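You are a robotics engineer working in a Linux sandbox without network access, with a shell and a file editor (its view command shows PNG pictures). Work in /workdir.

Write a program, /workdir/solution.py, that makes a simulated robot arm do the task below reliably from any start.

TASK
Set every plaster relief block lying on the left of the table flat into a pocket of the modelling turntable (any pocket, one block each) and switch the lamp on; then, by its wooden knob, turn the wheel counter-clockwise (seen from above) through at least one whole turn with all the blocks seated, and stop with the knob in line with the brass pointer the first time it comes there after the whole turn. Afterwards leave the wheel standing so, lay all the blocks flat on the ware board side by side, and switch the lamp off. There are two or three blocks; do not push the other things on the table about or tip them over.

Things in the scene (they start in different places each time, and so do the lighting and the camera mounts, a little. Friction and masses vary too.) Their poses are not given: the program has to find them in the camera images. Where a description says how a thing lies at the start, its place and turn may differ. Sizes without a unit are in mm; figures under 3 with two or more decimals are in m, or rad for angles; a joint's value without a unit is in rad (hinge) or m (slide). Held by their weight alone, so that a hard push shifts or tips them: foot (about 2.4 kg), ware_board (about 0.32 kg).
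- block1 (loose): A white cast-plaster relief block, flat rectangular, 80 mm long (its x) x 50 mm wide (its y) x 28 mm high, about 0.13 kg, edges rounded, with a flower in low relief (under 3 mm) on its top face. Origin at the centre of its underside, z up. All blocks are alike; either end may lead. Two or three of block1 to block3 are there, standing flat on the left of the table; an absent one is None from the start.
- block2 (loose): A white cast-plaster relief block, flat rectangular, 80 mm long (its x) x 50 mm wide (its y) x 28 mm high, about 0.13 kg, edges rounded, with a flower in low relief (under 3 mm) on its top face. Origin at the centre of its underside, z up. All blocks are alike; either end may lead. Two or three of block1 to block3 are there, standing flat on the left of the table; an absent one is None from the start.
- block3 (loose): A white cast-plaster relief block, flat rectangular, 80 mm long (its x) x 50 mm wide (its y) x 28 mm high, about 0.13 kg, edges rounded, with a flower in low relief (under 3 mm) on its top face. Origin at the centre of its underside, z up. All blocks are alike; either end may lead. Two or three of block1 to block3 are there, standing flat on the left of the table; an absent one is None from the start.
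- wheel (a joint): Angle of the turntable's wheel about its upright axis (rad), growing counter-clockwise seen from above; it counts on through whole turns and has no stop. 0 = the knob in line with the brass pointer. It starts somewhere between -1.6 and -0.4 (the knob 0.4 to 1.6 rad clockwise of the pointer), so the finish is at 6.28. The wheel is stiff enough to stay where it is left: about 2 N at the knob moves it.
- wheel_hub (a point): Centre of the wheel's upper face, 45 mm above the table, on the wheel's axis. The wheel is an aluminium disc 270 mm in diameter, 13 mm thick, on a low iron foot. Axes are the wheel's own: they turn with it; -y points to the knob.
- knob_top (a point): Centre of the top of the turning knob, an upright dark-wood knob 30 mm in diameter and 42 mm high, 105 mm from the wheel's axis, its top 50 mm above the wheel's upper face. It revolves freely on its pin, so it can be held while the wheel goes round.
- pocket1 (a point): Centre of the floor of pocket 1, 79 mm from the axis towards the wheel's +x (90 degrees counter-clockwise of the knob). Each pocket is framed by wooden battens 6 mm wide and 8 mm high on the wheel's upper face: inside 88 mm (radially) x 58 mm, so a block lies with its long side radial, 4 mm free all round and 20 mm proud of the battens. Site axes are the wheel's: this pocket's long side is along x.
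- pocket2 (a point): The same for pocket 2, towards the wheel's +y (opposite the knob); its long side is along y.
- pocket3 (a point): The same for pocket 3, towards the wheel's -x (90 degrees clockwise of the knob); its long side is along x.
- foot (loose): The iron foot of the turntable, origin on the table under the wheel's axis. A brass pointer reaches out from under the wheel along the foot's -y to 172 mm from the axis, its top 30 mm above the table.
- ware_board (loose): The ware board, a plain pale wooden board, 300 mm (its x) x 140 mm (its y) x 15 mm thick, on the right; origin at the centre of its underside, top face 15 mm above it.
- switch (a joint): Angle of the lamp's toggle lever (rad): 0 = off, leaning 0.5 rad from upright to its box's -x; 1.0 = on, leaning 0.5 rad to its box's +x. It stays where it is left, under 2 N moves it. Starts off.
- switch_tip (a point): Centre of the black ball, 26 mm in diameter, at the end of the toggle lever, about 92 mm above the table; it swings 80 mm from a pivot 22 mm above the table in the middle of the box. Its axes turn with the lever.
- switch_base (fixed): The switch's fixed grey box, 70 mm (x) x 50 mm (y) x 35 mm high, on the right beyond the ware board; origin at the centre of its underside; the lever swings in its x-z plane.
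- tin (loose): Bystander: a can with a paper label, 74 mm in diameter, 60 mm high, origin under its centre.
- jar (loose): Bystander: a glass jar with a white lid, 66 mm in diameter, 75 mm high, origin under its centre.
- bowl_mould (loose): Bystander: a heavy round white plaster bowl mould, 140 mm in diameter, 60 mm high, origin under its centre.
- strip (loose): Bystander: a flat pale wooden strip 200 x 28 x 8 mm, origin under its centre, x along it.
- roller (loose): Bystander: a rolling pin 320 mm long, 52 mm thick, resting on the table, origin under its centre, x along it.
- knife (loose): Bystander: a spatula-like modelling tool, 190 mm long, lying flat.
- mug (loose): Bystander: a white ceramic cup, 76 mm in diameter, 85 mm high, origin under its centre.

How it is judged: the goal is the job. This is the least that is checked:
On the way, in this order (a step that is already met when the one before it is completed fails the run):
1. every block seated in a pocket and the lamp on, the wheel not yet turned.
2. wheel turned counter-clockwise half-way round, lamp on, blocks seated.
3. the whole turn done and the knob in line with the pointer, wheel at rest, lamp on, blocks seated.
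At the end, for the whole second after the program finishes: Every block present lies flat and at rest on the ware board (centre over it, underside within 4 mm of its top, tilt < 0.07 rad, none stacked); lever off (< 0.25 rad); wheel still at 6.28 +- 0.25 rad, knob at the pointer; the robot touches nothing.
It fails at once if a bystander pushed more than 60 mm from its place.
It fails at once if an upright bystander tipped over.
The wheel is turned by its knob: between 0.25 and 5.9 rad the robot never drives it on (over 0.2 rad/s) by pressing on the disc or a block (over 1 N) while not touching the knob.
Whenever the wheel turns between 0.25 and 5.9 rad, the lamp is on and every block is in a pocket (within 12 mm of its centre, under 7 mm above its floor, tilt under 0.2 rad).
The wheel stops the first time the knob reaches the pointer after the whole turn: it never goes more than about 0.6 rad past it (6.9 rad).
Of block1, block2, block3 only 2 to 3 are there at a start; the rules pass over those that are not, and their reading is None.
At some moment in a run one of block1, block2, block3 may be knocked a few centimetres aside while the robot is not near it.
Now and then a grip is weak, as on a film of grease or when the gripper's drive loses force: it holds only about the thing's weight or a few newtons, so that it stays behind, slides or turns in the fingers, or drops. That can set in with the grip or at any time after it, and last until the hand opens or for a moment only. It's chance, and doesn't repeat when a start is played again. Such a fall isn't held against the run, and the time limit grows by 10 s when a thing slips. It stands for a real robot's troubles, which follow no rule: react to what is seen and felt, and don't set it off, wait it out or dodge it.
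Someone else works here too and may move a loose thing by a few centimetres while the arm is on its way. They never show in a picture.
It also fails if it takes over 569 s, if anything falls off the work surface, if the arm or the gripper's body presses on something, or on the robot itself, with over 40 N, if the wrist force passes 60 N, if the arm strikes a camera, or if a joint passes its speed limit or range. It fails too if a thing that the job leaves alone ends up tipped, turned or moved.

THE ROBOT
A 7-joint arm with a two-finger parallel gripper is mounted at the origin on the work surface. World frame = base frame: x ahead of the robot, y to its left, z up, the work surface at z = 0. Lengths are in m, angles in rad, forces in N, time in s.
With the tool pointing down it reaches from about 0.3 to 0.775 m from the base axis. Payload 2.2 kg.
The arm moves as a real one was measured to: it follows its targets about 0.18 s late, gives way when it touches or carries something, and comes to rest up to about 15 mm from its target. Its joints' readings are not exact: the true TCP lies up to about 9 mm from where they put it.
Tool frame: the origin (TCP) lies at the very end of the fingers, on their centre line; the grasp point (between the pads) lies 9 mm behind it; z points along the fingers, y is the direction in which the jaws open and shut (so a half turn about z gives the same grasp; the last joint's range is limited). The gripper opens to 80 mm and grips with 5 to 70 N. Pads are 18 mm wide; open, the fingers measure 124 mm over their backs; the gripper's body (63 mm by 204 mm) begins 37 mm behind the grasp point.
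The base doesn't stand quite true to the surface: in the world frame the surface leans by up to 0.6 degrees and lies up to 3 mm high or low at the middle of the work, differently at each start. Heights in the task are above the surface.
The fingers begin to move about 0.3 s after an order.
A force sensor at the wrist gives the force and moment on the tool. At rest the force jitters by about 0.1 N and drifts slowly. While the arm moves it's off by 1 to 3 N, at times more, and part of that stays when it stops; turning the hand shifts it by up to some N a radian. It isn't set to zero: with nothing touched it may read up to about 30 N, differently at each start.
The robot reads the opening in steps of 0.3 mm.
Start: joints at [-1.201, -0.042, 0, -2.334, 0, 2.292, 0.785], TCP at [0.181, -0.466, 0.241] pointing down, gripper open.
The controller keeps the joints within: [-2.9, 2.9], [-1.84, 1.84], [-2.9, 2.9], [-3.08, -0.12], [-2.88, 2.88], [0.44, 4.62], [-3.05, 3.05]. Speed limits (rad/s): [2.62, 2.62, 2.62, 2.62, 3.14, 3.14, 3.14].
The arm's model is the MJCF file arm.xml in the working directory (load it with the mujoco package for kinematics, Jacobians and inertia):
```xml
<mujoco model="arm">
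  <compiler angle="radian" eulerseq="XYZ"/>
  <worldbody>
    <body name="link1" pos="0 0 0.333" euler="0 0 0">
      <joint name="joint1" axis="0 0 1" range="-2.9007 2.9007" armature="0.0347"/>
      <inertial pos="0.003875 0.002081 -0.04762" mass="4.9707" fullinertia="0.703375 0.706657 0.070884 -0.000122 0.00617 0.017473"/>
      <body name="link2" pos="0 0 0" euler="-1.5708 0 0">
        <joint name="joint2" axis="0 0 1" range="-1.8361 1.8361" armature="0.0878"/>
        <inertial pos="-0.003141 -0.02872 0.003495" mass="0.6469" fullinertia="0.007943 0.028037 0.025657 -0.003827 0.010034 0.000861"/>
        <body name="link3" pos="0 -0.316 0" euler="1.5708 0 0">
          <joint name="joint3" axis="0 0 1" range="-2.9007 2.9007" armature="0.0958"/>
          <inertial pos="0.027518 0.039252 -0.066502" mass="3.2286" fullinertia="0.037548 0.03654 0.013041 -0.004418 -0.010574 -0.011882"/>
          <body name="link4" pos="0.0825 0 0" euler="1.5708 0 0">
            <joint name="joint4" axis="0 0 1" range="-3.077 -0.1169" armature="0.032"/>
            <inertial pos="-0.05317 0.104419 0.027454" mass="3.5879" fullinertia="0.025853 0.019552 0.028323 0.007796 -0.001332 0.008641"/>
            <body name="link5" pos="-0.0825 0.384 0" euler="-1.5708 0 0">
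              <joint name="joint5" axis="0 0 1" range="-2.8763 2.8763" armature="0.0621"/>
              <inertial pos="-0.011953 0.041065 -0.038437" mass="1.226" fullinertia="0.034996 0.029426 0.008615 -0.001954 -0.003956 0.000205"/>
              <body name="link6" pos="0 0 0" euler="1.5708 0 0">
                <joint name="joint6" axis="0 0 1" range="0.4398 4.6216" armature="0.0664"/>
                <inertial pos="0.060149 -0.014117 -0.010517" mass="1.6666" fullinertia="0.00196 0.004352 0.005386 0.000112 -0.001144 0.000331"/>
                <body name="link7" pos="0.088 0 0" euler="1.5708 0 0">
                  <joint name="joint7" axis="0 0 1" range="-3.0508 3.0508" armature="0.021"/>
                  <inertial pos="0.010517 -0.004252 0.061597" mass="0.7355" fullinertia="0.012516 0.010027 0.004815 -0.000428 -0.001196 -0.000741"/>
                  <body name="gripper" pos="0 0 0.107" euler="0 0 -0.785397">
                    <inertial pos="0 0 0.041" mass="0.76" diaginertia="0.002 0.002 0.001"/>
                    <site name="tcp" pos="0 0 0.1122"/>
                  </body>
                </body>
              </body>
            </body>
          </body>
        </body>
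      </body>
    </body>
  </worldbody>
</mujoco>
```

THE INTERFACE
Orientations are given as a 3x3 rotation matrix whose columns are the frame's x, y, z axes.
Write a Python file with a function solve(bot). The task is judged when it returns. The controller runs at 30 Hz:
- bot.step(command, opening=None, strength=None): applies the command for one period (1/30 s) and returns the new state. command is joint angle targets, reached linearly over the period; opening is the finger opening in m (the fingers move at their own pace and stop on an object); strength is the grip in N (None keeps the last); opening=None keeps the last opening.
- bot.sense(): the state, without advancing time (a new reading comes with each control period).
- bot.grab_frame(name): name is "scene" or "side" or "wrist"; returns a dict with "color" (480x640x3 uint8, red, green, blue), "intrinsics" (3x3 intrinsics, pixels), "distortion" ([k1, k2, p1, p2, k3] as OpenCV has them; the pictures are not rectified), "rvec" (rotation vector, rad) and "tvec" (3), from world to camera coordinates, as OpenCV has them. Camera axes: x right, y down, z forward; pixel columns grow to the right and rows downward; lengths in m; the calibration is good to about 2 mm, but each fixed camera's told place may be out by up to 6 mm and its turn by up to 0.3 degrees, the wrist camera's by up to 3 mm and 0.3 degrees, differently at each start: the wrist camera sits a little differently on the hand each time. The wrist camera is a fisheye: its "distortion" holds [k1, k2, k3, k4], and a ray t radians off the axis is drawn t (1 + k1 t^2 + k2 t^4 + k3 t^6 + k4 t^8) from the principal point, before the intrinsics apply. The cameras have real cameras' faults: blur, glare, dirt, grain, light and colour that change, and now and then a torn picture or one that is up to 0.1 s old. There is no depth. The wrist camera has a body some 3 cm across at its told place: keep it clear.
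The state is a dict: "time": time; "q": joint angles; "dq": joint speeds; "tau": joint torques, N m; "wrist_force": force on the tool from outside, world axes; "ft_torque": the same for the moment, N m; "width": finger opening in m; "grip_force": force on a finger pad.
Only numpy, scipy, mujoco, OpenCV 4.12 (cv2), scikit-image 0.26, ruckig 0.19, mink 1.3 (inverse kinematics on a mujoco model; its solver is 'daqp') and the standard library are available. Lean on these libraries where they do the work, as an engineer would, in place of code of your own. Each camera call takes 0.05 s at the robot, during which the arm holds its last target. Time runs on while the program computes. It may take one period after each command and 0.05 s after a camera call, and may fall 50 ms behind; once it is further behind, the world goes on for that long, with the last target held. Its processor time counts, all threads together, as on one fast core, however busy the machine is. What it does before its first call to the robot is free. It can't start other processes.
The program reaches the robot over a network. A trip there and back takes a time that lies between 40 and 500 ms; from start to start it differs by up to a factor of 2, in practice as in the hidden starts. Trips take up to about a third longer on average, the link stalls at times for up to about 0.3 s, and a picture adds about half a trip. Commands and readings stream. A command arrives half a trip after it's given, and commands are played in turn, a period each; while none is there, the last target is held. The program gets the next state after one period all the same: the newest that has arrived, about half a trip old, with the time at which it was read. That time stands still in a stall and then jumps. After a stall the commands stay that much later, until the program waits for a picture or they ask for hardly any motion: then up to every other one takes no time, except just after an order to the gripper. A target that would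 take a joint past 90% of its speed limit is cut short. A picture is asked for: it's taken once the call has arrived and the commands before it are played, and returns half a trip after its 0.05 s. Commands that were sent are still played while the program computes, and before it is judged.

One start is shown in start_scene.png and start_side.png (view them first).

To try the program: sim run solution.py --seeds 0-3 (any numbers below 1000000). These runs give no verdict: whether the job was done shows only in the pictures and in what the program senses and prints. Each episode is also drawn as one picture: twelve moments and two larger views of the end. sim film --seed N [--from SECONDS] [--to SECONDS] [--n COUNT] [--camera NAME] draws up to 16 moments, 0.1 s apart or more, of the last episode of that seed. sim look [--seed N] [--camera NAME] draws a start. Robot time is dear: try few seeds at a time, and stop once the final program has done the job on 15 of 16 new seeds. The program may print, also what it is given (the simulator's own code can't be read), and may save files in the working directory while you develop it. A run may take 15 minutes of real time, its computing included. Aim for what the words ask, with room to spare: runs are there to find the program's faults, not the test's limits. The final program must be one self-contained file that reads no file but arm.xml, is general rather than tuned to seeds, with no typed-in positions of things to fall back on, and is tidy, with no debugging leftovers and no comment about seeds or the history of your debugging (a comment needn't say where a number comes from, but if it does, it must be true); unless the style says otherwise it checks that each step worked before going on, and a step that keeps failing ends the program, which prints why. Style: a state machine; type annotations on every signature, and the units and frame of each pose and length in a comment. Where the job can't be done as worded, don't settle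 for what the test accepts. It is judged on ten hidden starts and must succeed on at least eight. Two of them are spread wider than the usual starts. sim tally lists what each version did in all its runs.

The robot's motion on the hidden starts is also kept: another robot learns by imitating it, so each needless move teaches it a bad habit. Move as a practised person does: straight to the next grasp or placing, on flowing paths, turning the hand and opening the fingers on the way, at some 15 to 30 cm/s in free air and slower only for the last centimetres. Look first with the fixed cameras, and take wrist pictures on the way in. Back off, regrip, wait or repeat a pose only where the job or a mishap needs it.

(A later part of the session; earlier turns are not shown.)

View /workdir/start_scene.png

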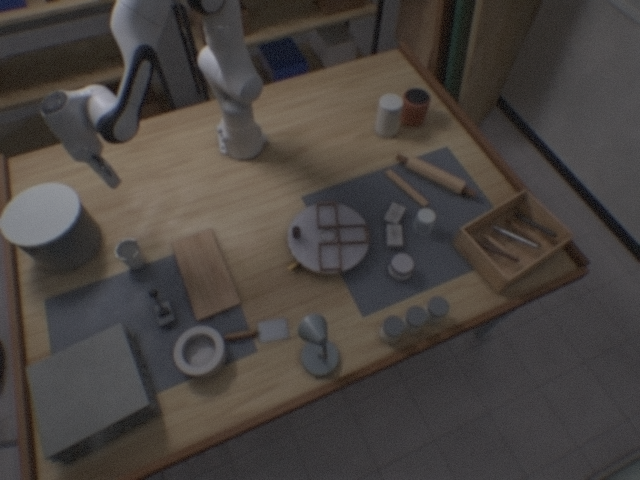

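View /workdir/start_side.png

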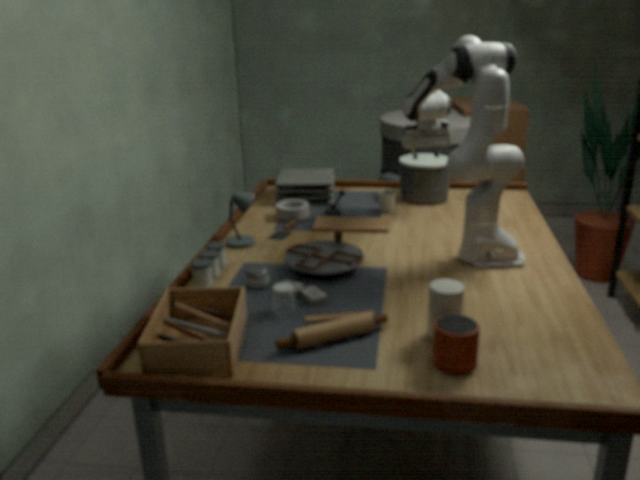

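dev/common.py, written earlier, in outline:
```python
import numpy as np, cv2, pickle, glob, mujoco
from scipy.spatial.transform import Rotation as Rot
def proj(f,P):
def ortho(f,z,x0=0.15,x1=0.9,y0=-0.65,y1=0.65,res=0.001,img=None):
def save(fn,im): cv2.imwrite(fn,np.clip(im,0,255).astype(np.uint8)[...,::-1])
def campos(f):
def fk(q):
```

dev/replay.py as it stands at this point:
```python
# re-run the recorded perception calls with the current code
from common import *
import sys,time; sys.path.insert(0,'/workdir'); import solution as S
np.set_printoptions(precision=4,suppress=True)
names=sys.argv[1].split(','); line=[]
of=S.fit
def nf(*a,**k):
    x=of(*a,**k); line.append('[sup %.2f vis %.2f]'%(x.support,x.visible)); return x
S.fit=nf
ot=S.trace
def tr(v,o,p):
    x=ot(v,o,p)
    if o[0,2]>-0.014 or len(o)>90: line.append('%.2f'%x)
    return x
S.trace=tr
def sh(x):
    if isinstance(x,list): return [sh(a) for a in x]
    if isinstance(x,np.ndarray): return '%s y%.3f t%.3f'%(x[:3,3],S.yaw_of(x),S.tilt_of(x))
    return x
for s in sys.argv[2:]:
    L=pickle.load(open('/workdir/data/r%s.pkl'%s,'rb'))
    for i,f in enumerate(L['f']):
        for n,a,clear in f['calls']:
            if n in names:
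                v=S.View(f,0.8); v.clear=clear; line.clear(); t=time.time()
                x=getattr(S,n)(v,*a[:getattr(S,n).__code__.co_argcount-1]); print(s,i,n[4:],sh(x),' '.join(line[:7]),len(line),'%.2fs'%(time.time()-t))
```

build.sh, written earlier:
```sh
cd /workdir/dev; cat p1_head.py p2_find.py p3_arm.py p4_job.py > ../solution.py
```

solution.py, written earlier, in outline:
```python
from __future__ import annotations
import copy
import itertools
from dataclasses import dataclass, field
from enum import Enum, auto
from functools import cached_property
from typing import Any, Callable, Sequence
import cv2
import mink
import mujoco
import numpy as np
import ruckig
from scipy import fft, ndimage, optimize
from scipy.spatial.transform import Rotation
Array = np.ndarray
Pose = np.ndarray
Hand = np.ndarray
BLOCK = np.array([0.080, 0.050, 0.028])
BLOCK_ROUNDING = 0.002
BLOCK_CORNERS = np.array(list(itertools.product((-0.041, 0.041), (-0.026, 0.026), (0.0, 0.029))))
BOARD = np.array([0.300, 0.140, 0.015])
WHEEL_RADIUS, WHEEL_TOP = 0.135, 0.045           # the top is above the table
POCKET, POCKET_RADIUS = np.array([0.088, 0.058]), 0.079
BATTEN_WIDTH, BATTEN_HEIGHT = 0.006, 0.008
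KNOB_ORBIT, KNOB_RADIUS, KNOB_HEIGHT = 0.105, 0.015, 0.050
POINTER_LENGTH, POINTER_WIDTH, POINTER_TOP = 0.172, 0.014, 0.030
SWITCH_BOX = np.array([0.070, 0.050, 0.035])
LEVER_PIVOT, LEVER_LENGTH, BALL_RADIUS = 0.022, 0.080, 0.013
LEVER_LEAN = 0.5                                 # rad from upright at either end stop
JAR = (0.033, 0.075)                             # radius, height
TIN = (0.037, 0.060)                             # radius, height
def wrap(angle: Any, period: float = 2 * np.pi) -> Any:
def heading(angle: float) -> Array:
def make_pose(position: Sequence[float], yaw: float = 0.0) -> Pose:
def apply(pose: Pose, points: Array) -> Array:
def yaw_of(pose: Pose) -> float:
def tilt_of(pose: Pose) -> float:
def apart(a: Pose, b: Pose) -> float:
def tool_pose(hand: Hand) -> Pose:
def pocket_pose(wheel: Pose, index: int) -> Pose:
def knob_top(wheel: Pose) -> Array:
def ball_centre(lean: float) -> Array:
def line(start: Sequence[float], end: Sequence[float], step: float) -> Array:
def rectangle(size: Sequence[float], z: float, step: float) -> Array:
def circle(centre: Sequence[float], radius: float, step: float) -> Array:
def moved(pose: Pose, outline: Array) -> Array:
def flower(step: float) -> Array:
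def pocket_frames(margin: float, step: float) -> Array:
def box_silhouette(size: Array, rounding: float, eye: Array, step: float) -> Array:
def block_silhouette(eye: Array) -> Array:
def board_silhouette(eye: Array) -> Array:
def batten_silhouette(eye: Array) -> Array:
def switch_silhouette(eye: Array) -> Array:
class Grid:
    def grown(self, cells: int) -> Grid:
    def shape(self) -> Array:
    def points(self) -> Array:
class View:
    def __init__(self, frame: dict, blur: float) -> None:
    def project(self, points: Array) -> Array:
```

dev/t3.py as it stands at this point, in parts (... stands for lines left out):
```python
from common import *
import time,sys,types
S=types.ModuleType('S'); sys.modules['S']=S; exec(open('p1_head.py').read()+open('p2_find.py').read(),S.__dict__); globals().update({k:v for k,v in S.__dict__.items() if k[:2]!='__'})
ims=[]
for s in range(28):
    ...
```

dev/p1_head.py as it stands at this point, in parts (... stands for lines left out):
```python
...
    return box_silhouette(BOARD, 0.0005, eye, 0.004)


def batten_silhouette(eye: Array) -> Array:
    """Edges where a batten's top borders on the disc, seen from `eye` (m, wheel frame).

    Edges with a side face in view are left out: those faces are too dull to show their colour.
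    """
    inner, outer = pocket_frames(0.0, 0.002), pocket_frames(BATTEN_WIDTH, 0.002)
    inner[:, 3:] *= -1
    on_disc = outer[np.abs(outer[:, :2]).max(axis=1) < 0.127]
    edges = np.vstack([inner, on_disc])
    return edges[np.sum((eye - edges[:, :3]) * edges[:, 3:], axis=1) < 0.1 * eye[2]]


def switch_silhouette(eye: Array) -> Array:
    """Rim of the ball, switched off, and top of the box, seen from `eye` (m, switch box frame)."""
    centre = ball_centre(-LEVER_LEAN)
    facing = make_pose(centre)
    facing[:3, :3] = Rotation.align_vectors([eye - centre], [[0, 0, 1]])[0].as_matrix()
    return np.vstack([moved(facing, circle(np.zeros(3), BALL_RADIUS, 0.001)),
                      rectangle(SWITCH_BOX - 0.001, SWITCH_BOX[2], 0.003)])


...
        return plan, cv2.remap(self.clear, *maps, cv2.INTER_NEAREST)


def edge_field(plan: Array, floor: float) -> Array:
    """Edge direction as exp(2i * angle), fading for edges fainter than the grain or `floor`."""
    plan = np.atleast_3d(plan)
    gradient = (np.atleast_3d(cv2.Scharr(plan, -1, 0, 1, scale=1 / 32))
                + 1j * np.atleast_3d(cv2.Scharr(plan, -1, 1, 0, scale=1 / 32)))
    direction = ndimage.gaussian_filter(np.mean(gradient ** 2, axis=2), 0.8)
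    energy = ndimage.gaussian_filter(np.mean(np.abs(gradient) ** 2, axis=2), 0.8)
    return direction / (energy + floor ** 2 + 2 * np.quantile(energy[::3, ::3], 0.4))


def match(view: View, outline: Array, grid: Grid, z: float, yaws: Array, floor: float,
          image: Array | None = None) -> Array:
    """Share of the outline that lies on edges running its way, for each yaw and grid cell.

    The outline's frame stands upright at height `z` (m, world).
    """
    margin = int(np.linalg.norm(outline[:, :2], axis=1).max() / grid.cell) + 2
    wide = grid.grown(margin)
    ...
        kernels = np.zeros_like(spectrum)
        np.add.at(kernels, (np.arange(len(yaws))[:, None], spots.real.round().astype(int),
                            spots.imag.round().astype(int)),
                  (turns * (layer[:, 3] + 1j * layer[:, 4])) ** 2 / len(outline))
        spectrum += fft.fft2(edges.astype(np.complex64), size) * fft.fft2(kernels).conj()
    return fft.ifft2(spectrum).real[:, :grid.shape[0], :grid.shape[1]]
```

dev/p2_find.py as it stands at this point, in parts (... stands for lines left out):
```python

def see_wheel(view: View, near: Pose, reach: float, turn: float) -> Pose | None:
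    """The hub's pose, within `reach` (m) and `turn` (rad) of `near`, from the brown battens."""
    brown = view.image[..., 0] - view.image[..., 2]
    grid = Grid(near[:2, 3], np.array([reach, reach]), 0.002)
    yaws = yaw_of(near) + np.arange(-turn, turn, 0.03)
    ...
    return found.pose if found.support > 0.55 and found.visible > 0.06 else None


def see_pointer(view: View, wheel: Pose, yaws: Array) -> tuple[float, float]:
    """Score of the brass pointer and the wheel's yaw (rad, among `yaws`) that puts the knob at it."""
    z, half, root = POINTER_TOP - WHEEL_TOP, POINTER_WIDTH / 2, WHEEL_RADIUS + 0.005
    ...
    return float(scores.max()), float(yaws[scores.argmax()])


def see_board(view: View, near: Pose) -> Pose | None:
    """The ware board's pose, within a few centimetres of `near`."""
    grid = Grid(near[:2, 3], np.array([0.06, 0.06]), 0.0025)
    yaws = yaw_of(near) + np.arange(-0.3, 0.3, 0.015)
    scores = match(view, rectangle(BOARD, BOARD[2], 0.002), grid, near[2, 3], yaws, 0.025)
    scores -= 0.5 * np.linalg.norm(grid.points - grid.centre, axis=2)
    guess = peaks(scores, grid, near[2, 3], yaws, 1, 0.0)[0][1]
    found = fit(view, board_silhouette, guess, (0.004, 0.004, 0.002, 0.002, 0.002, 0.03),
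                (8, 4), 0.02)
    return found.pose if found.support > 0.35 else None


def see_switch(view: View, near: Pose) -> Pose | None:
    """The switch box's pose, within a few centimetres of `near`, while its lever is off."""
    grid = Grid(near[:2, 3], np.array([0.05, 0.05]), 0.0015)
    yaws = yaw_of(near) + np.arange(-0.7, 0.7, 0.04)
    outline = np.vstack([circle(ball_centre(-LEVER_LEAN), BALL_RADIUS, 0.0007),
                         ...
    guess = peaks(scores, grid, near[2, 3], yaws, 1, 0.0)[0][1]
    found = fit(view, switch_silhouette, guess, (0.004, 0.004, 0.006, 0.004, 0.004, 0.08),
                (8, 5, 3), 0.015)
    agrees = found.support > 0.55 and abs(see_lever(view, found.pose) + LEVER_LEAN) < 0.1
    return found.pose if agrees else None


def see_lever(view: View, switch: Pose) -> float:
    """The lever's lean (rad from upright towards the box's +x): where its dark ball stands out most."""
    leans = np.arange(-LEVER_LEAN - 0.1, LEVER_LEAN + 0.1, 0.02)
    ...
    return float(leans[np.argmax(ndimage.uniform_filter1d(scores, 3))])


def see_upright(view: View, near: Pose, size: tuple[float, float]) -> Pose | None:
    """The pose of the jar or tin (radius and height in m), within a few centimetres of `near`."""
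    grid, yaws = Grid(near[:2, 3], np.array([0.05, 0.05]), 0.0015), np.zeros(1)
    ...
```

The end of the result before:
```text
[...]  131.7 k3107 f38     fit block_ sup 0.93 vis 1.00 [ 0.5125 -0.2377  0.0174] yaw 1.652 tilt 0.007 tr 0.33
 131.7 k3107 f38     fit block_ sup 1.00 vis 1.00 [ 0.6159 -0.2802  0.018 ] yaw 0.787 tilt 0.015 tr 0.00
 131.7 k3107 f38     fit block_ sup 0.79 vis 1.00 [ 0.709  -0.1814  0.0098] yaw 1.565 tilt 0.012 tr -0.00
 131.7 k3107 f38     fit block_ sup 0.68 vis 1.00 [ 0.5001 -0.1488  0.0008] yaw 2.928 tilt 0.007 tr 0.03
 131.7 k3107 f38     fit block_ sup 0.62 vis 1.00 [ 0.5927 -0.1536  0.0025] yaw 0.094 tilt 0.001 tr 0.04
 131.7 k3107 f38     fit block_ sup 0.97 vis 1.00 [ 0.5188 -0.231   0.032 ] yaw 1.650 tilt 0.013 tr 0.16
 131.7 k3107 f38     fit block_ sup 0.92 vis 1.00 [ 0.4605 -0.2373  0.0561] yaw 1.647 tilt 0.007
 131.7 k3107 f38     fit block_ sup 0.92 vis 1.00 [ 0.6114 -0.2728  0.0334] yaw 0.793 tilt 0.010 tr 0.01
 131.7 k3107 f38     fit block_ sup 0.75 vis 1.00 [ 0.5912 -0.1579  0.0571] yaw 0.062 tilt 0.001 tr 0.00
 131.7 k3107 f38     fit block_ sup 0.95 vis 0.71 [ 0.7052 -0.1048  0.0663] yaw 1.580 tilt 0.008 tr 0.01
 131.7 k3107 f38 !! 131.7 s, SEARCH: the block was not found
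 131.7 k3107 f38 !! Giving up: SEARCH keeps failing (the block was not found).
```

```bash
cd /workdir/dev; grep -v '^$' <<'E' > ev.py
import pickle,sys
L=pickle.load(open('/workdir/data/r%s.pkl'%sys.argv[1],'rb')); a,b=(float(x) for x in sys.argv[2:4]) if len(sys.argv)>3 else (0,1e9)
last=None;n=0
for e in L['ev']:
    key=e[:16]; n=n+1 if key==last and ' fit block' in e else 0; last=key
    if a<=float(e[:6])<=b and (n<2 if ' fit block' in e else True): print(e)
E
python ev.py 13 0 60; python show.py 17 7 10 11 12 13 14 20 21 22 -q; cp ../pics/a.png ../pics/c.png; python show.py 13 4 5 6 7 8 9 10 11 12 13 14 15 -q; sim film --seed 17 --from 108 --to 115 --camera side
```

View /workdir/pics/c.png

View /workdir/pics/a.png

```text
picture: /workdir/dev/pics/part_0_17.png
Traceback (most recent call last):
  File "/workdir/dev/ev.py", line 2, in <module>
    L=pickle.load(open('/workdir/data/r%s.pkl'%sys.argv[1],'rb')); a,b=(float(x) for x in sys.argv[2:4]) if len(sys.argv)>3 else (0,1e9)
ModuleNotFoundError: No module named 'solution'
```

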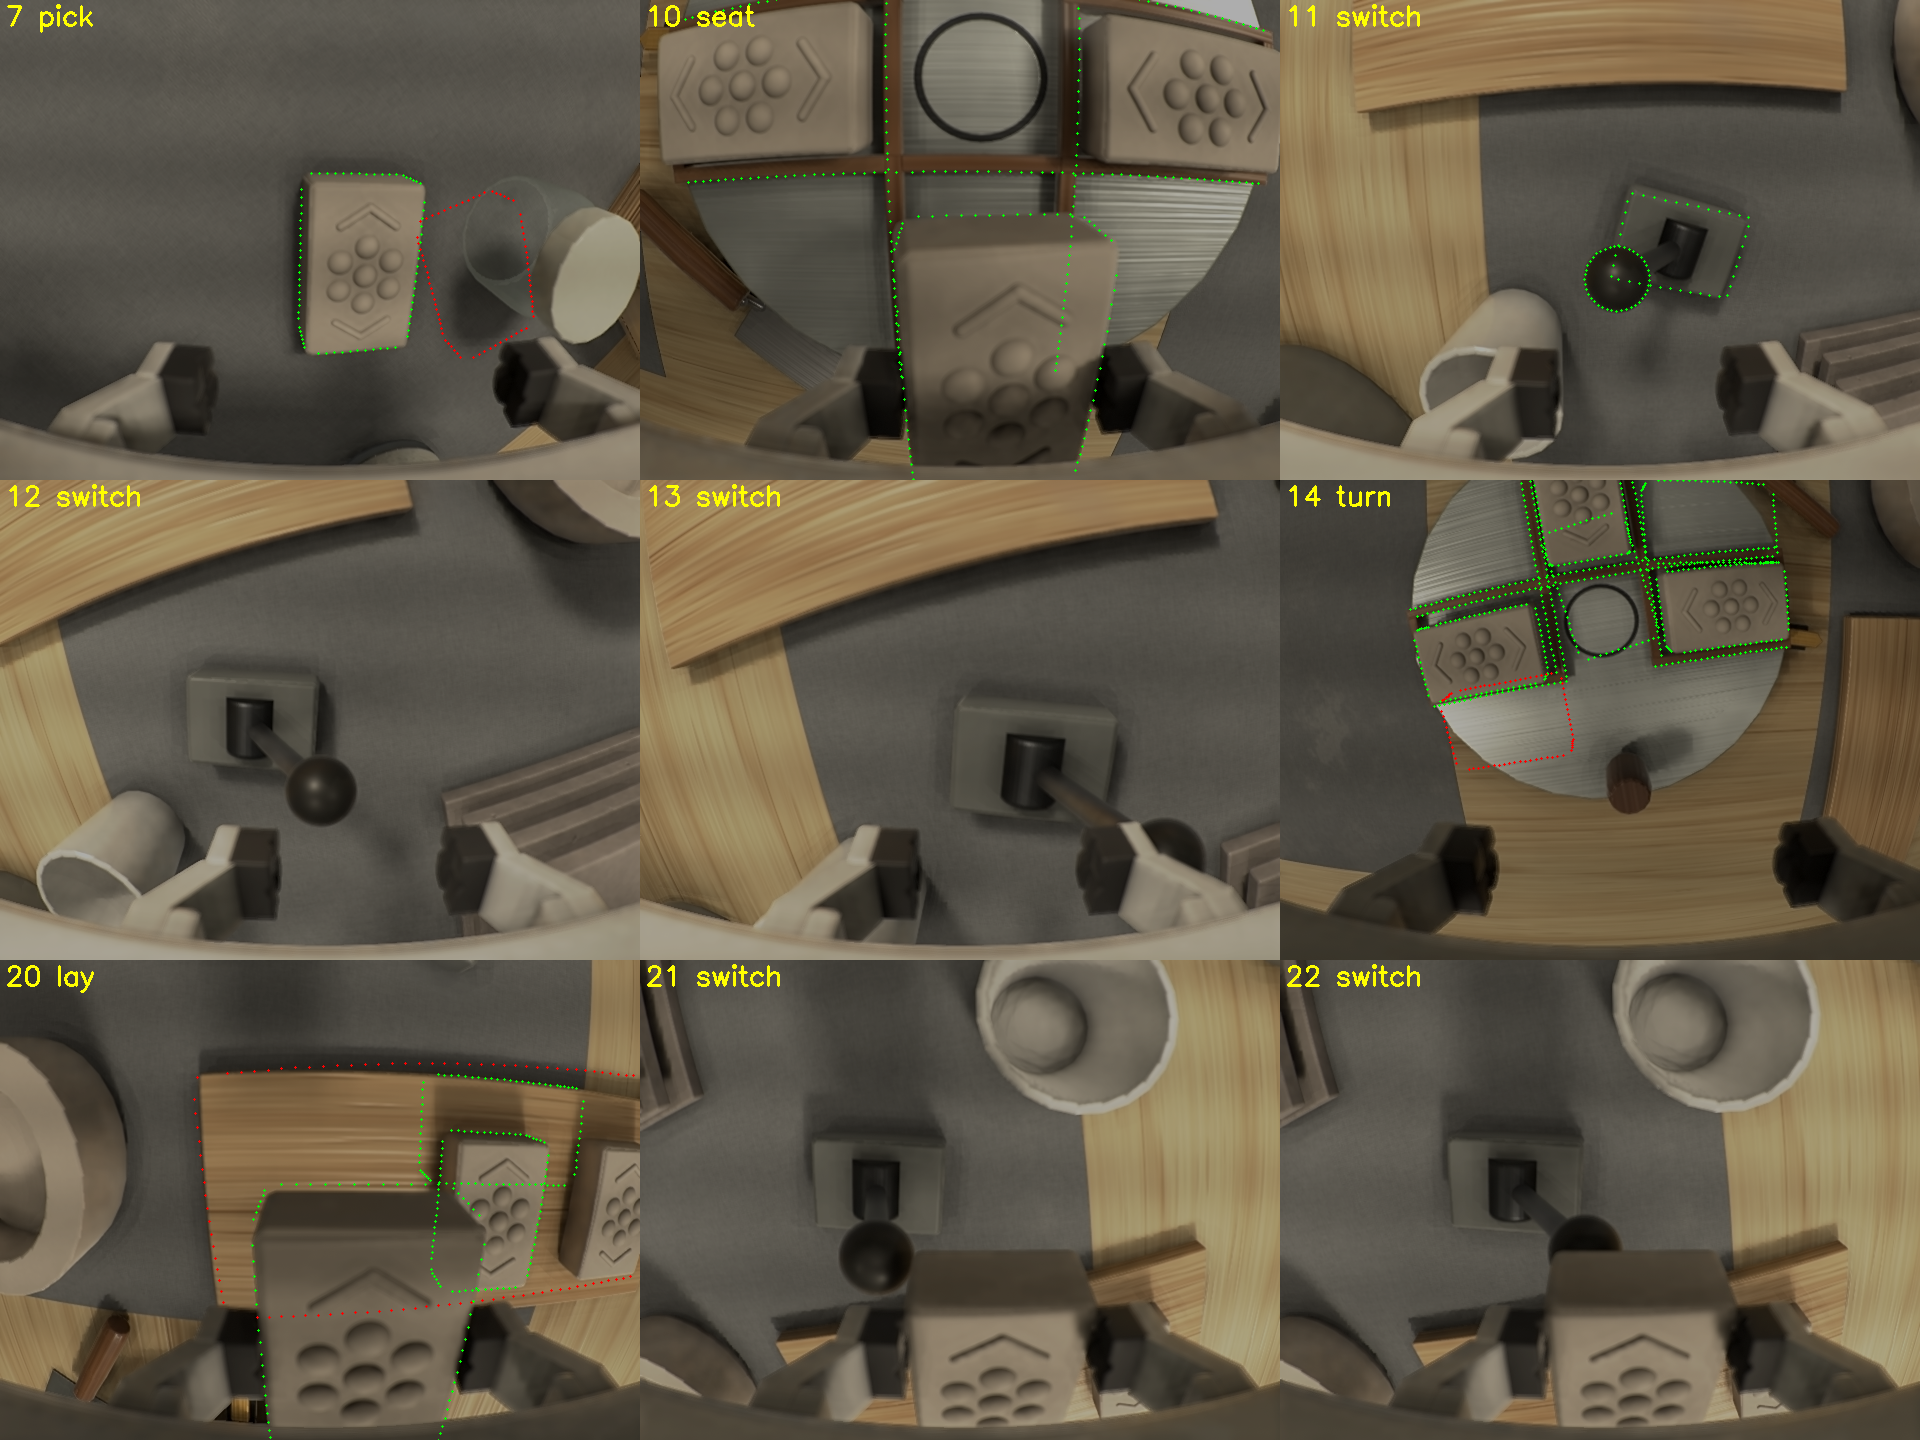

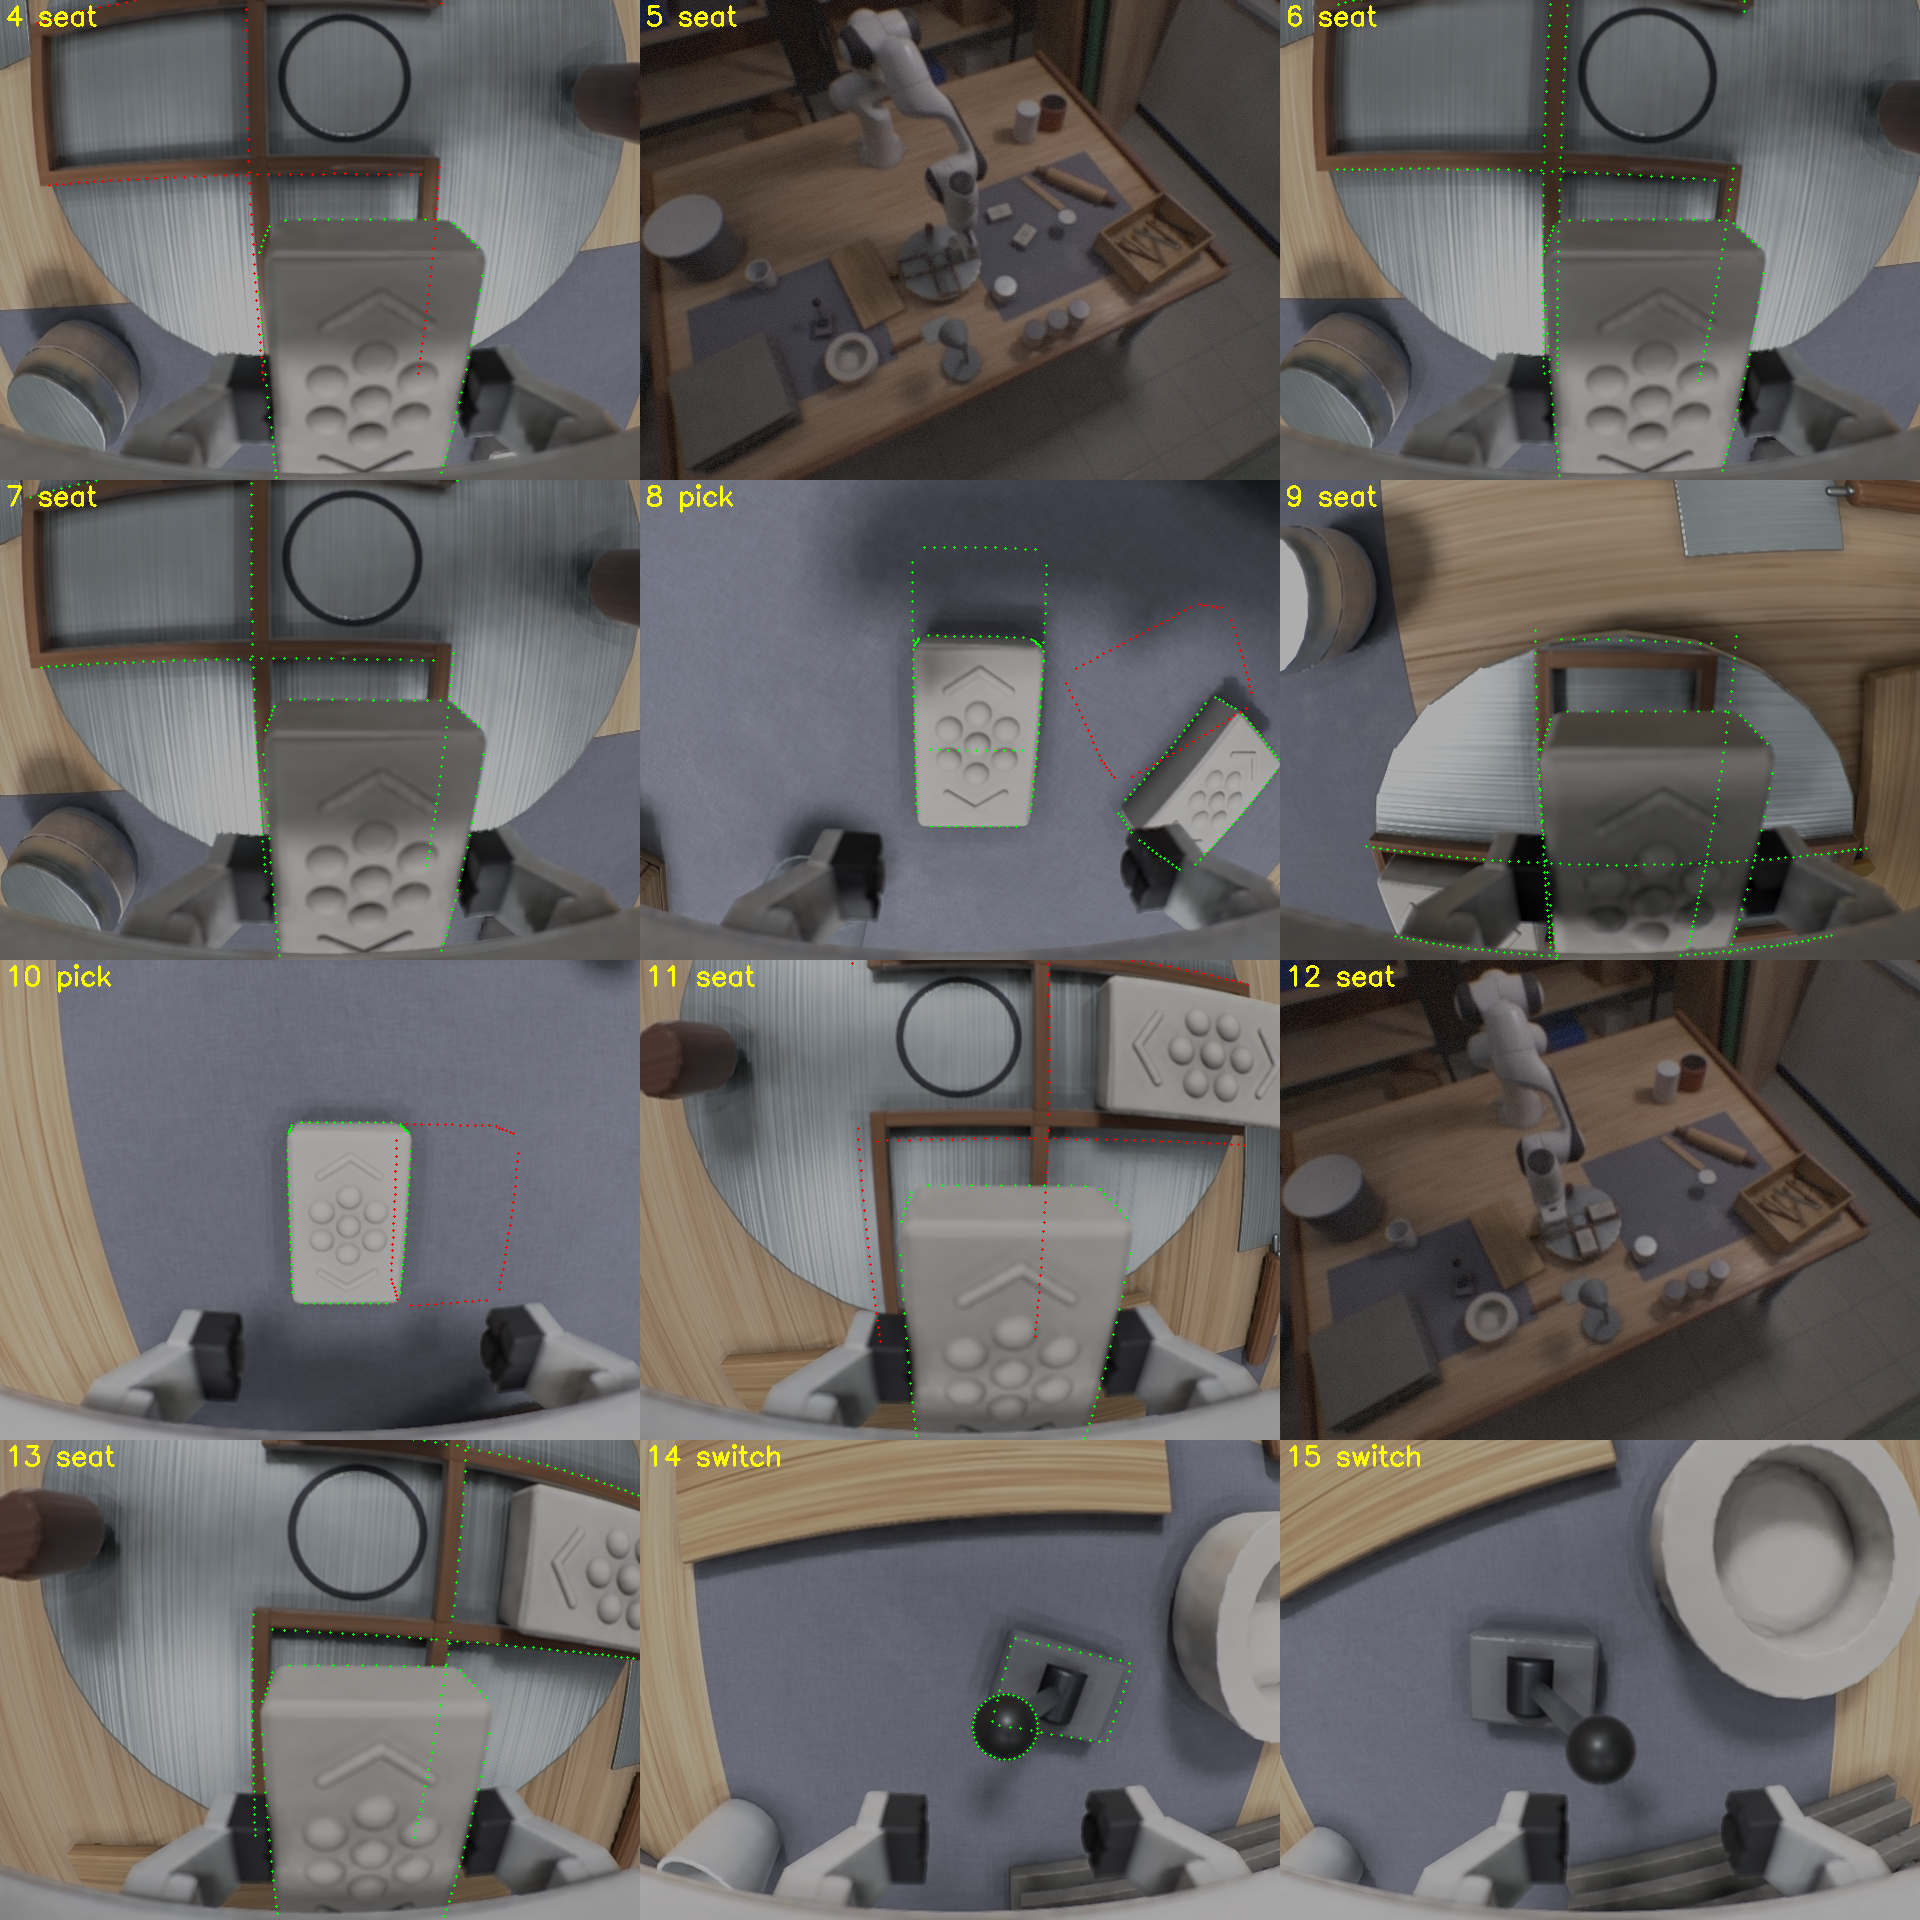

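```bash
cd /workdir/dev; sed -i '1a sys.path.insert(0,"/workdir")' ev.py; python - <<'E'
s=open('p1_head.py').read()
a=s.index('def edge_field'); b=s.index('def match')
s=s[:a]+'''def edge_field(plan: Array, floor: float) -> Array:
    """Edge normals as complex numbers, fading for edges fainter than the grain or `floor` (per cell).

    For one channel this is the direction in which it falls; for colours, which may go either
    way, it is that direction squared.
    """
    rows, columns = (cv2.Scharr(plan, -1, dx, 1 - dx, scale=1 / 32) for dx in (0, 1))
    if plan.ndim == 2:
        return -(rows + 1j * columns) / np.sqrt(rows ** 2 + columns ** 2 + floor ** 2)
    rr, cc, rc = (cv2.GaussianBlur(cv2.transform(product, np.full((1, 3), 1 / 3)), (0, 0), 0.8)
                  for product in (rows * rows, columns * columns, rows * columns))
    return (rr - cc + 2j * rc) / (rr + cc + floor ** 2 + 2 * np.quantile((rr + cc)[::3, ::3], 0.4))


'''+s[b:]
s=s.replace("** 2 / len(outline))","** (2 if image is None else 1) / len(outline))")
s=s.replace('''    The outline's frame stands upright at height `z` (m, world).
''','''    The outline's frame stands upright at height `z` (m, world).  With a one-channel `image`,
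    only edges that fall from inside to outside count.
''')
s=s.replace("np.abs(outer[:, :2]).max(axis=1) < 0.127]\n    edges = np.vstack([inner, on_disc])","]\n").replace("    on_disc = outer[]\n","    edges = np.vstack([inner, outer])")
s=s.replace("Edges where a batten's top borders on the disc, seen","Edges of the battens' tops, seen")
s=s.replace('''def switch_silhouette(eye: Array) -> Array:
    """Rim of the ball, switched off, and top of the box, seen from `eye` (m, switch box frame)."""
    centre = ball_centre(-LEVER_LEAN)
    facing = make_pose(centre)
    facing[:3, :3] = Rotation.align_vectors([eye - centre], [[0, 0, 1]])[0].as_matrix()
    return np.vstack([moved(facing, circle(np.zeros(3), BALL_RADIUS, 0.001)),
                      rectangle(SWITCH_BOX - 0.001, SWITCH_BOX[2], 0.003)])''','''def ball_silhouette(eye: Array, lean: float) -> Array:
    """Rim of the lever's ball at `lean` (rad), seen from `eye` (m, switch box frame)."""
    facing = make_pose(ball_centre(lean))
    facing[:3, :3] = Rotation.align_vectors([eye - ball_centre(lean)], [[0, 0, 1]])[0].as_matrix()
    return moved(facing, circle(np.zeros(3), BALL_RADIUS, 0.001))


def switch_silhouette(eye: Array) -> Array:
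    """Rim of the ball, switched off, and top of the box, seen from `eye` (m, switch box frame)."""
    return np.vstack([ball_silhouette(eye, -LEVER_LEAN), rectangle(SWITCH_BOX - 0.001, SWITCH_BOX[2], 0.003)])''')
open('p1_head.py','w').write(s)

s=open('p2_find.py').read()
a=s.index('    brown = view.image'); b=s.index('def see_pointer')
s=s[:a]+'''    brown = view.image[..., 0] - view.image[..., 1]
    grid = Grid(near[:2, 3], np.array([reach, reach]), 0.002)
    yaws = yaw_of(near) + np.arange(-turn, turn, 0.025)
    scores = match(view, batten_edges(), grid, near[2, 3], yaws, 0.04, brown)
    guess = peaks(scores, grid, near[2, 3], yaws, 1, 0.0)[0][1]
    found = fit(view, batten_silhouette, guess, (0.005, 0.005, 0.006, 0.003, 0.003, 0.05),
                (20, 10, 5, 3), 0.015, brown)
    return found.pose if found.support > 0.6 and found.visible > 0.06 else None


'''+s[b:]
a=s.index('def see_board'); b=s.index('def see_switch')
s=s[:a]+'''def see_board(view: View, near: Pose) -> Pose | None:
    """The ware board's pose, within a few centimetres of `near`."""
    grid = Grid(near[:2, 3], np.array([0.06, 0.06]), 0.002)
    yaws = yaw_of(near) + np.arange(-0.3, 0.3, 0.015)
    outline, woody = rectangle(BOARD, BOARD[2], 0.002), view.image[..., 0] - view.image[..., 2]
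    scores = (match(view, outline, grid, near[2, 3], yaws, 0.02)
              + match(view, outline, grid, near[2, 3], yaws, 0.05, woody)
              - np.linalg.norm(grid.points - grid.centre, axis=2))
    guess = peaks(scores, grid, near[2, 3], yaws, 1, 0.0)[0][1]
    found = fit(view, board_silhouette, guess, (0.004, 0.004, 0.002, 0.002, 0.002, 0.03),
                (6, 4), 0.02)
    return found.pose if found.support > 0.45 else None


'''+s[b:]
a=s.index('def see_lever'); b=s.index('def see_upright')
s=s[:a]+'''def see_lever(view: View, switch: Pose) -> float | None:
    """The lever's lean (rad from upright towards the box's +x), from the rim of its ball."""
    grid = Grid(switch[:2, 3], np.array([0.06, 0.06]), 0.001)
    local = (grid.points - switch[:2, 3]) @ switch[:2, :2]
    best = 0.45, None
    for height in (0.092, 0.097, 0.102):
        rim = circle([0, 0, height], 1.03 * BALL_RADIUS, 0.001)
        scores = (match(view, rim, grid, switch[2, 3], np.zeros(1), WRIST_FLOOR)[0]
                  + match(view, rim, grid, switch[2, 3], np.zeros(1), 0.02, -view.image.mean(axis=2))[0]) / 2
        lean = np.arcsin(np.clip(local[..., 0] / LEVER_LENGTH, -1, 1))
        scores *= ((np.abs(local[..., 1]) < 0.01)
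                   & (np.abs(LEVER_PIVOT + LEVER_LENGTH * np.cos(lean) - height) < 0.005))
        if scores.max() > best[0]:
            best = scores.max(), float(lean.flat[scores.argmax()])
    print('      lever score %.2f'%best[0])
    return best[1]


'''+s[b:]
s=s.replace('''    agrees = found.support > 0.55 and abs(see_lever(view, found.pose) + LEVER_LEAN) < 0.1
    return found.pose if agrees else None''','''    lean = see_lever(view, found.pose)
    return found.pose if found.support > 0.55 and lean is not None and abs(lean + LEVER_LEAN) < 0.1 else None''')
open('p2_find.py','w').write(s)

s=open('p1_head.py').read()
a=s.index('def batten_silhouette'); b=s.index('def ball_silhouette')
s=s[:a]+'''def batten_edges() -> Array:
    """Both edges of the battens' tops (m, wheel frame)."""
    inner = pocket_frames(0.0, 0.002)
    inner[:, 3:] *= -1
    return np.vstack([inner, pocket_frames(BATTEN_WIDTH, 0.002)])


def batten_silhouette(eye: Array) -> Array:
    """The batten edges that hide their side face from `eye` (m, wheel frame); those faces are dull."""
    edges = batten_edges()
    return edges[np.sum((eye - edges[:, :3]) * edges[:, 3:], axis=1) < 0.1 * eye[2]]


'''+s[b:]
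# ball silhouette is only used by the switch fit
s=s.replace('''def ball_silhouette(eye: Array, lean: float) -> Array:
    """Rim of the lever's ball at `lean` (rad), seen from `eye` (m, switch box frame)."""
    facing = make_pose(ball_centre(lean))
    facing[:3, :3] = Rotation.align_vectors([eye - ball_centre(lean)], [[0, 0, 1]])[0].as_matrix()
    return moved(facing, circle(np.zeros(3), BALL_RADIUS, 0.001))


''','').replace('''    return np.vstack([ball_silhouette(eye, -LEVER_LEAN), rectangle(SWITCH_BOX - 0.001, SWITCH_BOX[2], 0.003)])''','''    facing = make_pose(ball_centre(-LEVER_LEAN))
    facing[:3, :3] = Rotation.align_vectors([eye - facing[:3, 3]], [[0, 0, 1]])[0].as_matrix()
    return np.vstack([moved(facing, circle(np.zeros(3), BALL_RADIUS, 0.001)),
                      rectangle(SWITCH_BOX - 0.001, SWITCH_BOX[2], 0.003)])''')
open('p1_head.py','w').write(s)
E
sh build.sh
cat > stress.py <<'E'
# perturb the prior of recorded calls; report the spread of the answers
from common import *
import sys,time; sys.path.insert(0,'/workdir'); import solution as S
np.set_printoptions(precision=1,suppress=True); rng=np.random.default_rng(0)
names=sys.argv[1].split(','); sups=[]
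of=S.fit
def nf(*a,**k):
    x=of(*a,**k); sups.append((x.support,x.visible)); return x
S.fit=nf
for s in sys.argv[2:]:
    L=pickle.load(open('/workdir/data/r%s.pkl'%s,'rb'))
    for i,f in enumerate(L['f']):
        for n,a,clear in f['calls']:
            if n in names:
                v=S.View(f,0.8); v.clear=clear; R=[]; sups.clear(); t=time.time()
                for k in range(5):
                    p=a[0]@S.make_pose(rng.uniform(-1,1,3)*[.025,.025,.005]*(k>0),rng.uniform(-.08,.08)*(k>0))
                    x=getattr(S,n)(v,p,*a[1:getattr(S,n).__code__.co_argcount-1]); R.append(np.full(4,np.nan) if x is None else 1e3*np.r_[x[:3,3],S.yaw_of(x)])
                R=np.array(R); u=np.array(sups); print(s,i,f['tag'],n[4:],np.median(R,0),'spread',np.ptp(R,axis=0),'sup %.2f-%.2f vis %.2f %.2fs'%(u[:,0].min(),u[:,0].max(),u[0,1],(time.time()-t)/5))
E
python stress.py see_wheel,see_board,see_switch 13 17 | grep -v lever; python replay.py see_lever,see_pointer 13 17
```

```text
13 3 pick wheel [  552.8     3.8    52.8 -1675.2] spread [0.6 0.  0.3 5.2] sup 0.99-0.99 vis 0.15 0.04s
13 4 seat wheel [  552.7     2.9    53.2 -1686.2] spread [0.  0.  0.1 0. ] sup 0.93-0.93 vis 0.39 0.06s
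13 6 seat wheel [  552.9     3.     52.9 -1688.9] spread [0.  0.  0.1 0.1] sup 0.86-0.87 vis 0.35 0.06s
13 7 seat wheel [  552.6     2.9    53.1 -1692.7] spread [0.  0.  0.1 0.1] sup 0.89-0.89 vis 0.43 0.06s
13 9 seat wheel [nan nan nan nan] spread [nan nan nan nan] sup 0.40-0.92 vis 0.21 0.06s
13 11 seat wheel [nan nan nan nan] spread [nan nan nan nan] sup 0.50-0.91 vis 0.43 0.06s
13 13 seat wheel [  556.8     3.8    50.6 -1692.8] spread [0.  0.1 0.3 0.3] sup 0.87-0.87 vis 0.32 0.06s
13 14 switch switch [ 598.6 -399.3    0.9 -192.8] spread [0.  1.3 2.8 2.2] sup 0.82-0.82 vis 1.00 0.10s
13 16 turn wheel [  557.8     3.7    53.  -1694.5] spread [0.  0.  0.2 0.3] sup 0.93-0.94 vis 0.63 0.07s
13 17 pick wheel [  553.9     4.6    49.4 -1691. ] spread [0.  0.  0.1 0.1] sup 0.86-0.87 vis 0.63 0.05s
13 18 seat wheel [  553.5     4.5    48.2 -1694. ] spread [0. 0. 0. 0.] sup 0.91-0.92 vis 0.55 0.07s
13 19 turn wheel [  552.9     3.     52.1 -1689.3] spread [0.1 0.1 0.3 0.9] sup 0.83-0.85 vis 0.70 0.06s
13 20 pick wheel [  556.4     5.4    50.2 -1695.3] spread [0.1 0.1 0.2 0.5] sup 0.94-0.94 vis 0.47 0.04s
13 21 turn wheel [  557.7     4.     53.8 -1694.2] spread [0.  0.1 0.3 0.1] sup 0.97-0.98 vis 0.76 0.06s
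13 22 pick wheel [ 558.5    1.5   49.9 -181.3] spread [0.  0.  0.  0.1] sup 0.91-0.92 vis 0.43 0.06s
13 24 pick wheel [ 558.7    1.    49.6 -179.5] spread [0.  0.1 0.  0.2] sup 0.75-0.76 vis 0.56 0.04s
13 25 lay board [ 510.6 -237.3    6.5   85. ] spread [1.6 0.3 1.  1.7] sup 0.85-0.93 vis 0.57 0.21s
13 26 pick wheel [ 555.7    1.2   51.5 -181.1] spread [1.7 0.2 1.6 8.1] sup 0.91-0.94 vis 0.47 0.06s
13 27 lay board [ 510.3 -236.4    4.9   86.7] spread [0.  0.  0.1 0.1] sup 0.92-0.93 vis 0.75 0.21s
13 28 pick wheel [ 556.1    1.3   49.4 -178.3] spread [0.  0.  0.  0.1] sup 0.98-0.98 vis 0.73 0.07s
13 29 lay board [ 509.2 -235.6    4.6   85.6] spread [0.4 0.  0.7 0.8] sup 0.94-0.95 vis 0.64 0.19s
17 4 seat wheel [  574.6   -24.8    52.  -1450.4] spread [0.2 0.  0.2 1.6] sup 0.94-0.96 vis 0.14 0.05s
17 6 seat wheel [  575.    -26.1    53.3 -1453.1] spread [0.  0.  0.  0.1] sup 0.87-0.88 vis 0.37 0.06s
17 10 seat wheel [  572.9   -29.     51.3 -1451.1] spread [0.  0.  0.1 0.1] sup 0.84-0.85 vis 0.51 0.06s
17 11 switch switch [ 477.7 -476.3   -0.4 -200. ] spread [0.  0.5 0.5 7.9] sup 0.81-0.82 vis 1.00 0.09s
17 14 turn wheel [  581.4   -30.1    53.2 -1452.6] spread [0.  0.  0.1 0.1] sup 0.82-0.83 vis 0.60 0.06s
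17 15 pick wheel [579.3 -30.1  51.1 -87.2] spread [0.  0.  0.1 0.1] sup 0.93-0.94 vis 0.62 0.06s
17 16 lay board [ 433.4 -325.2    3.8   44.4] spread [2.  0.1 0.3 0.5] sup 0.82-0.89 vis 0.58 0.19s
17 17 pick wheel [575.4 -32.8  51.6 -89.2] spread [0. 0. 0. 0.] sup 0.95-0.95 vis 0.80 0.06s
17 18 lay board [ 433.1 -324.2    3.6   44.6] spread [2.4 0.1 3.5 1.2] sup 0.76-0.92 vis 0.75 0.14s
17 19 pick wheel [578.2 -29.5  50.1 -89.3] spread [0.  0.  0.2 0.2] sup 0.87-0.90 vis 0.53 0.04s
17 20 lay board [ 433.1 -323.     1.7   43.3] spread [0.6 0.1 2.3 1.3] sup 0.85-0.96 vis 0.60 0.12s
      lever score 0.97
13 14 lever -0.5013379162554477  0 0.03s
      lever score 0.97
13 15 lever 0.49817246160500944  0 0.03s
13 21 pointer (0.41959567426736, -0.18436191946640035)  0 0.03s
      lever score 0.45
13 30 lever None  0 0.03s
      lever score 0.45
13 31 lever None  0 0.03s
      lever score 0.98
17 11 lever -0.5039804610748532  0 0.03s
      lever score 0.96
17 12 lever 0.504171586844208  0 0.03s
      lever score 0.45
17 13 lever None  0 0.03s
17 14 pointer (0.8700389787159823, -0.11166178766432155)  0 0.03s
      lever score 0.97
17 21 lever -0.14252410167144305  0 0.03s
      lever score 0.50
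17 22 lever -0.47602080876898617  0 0.03s
```

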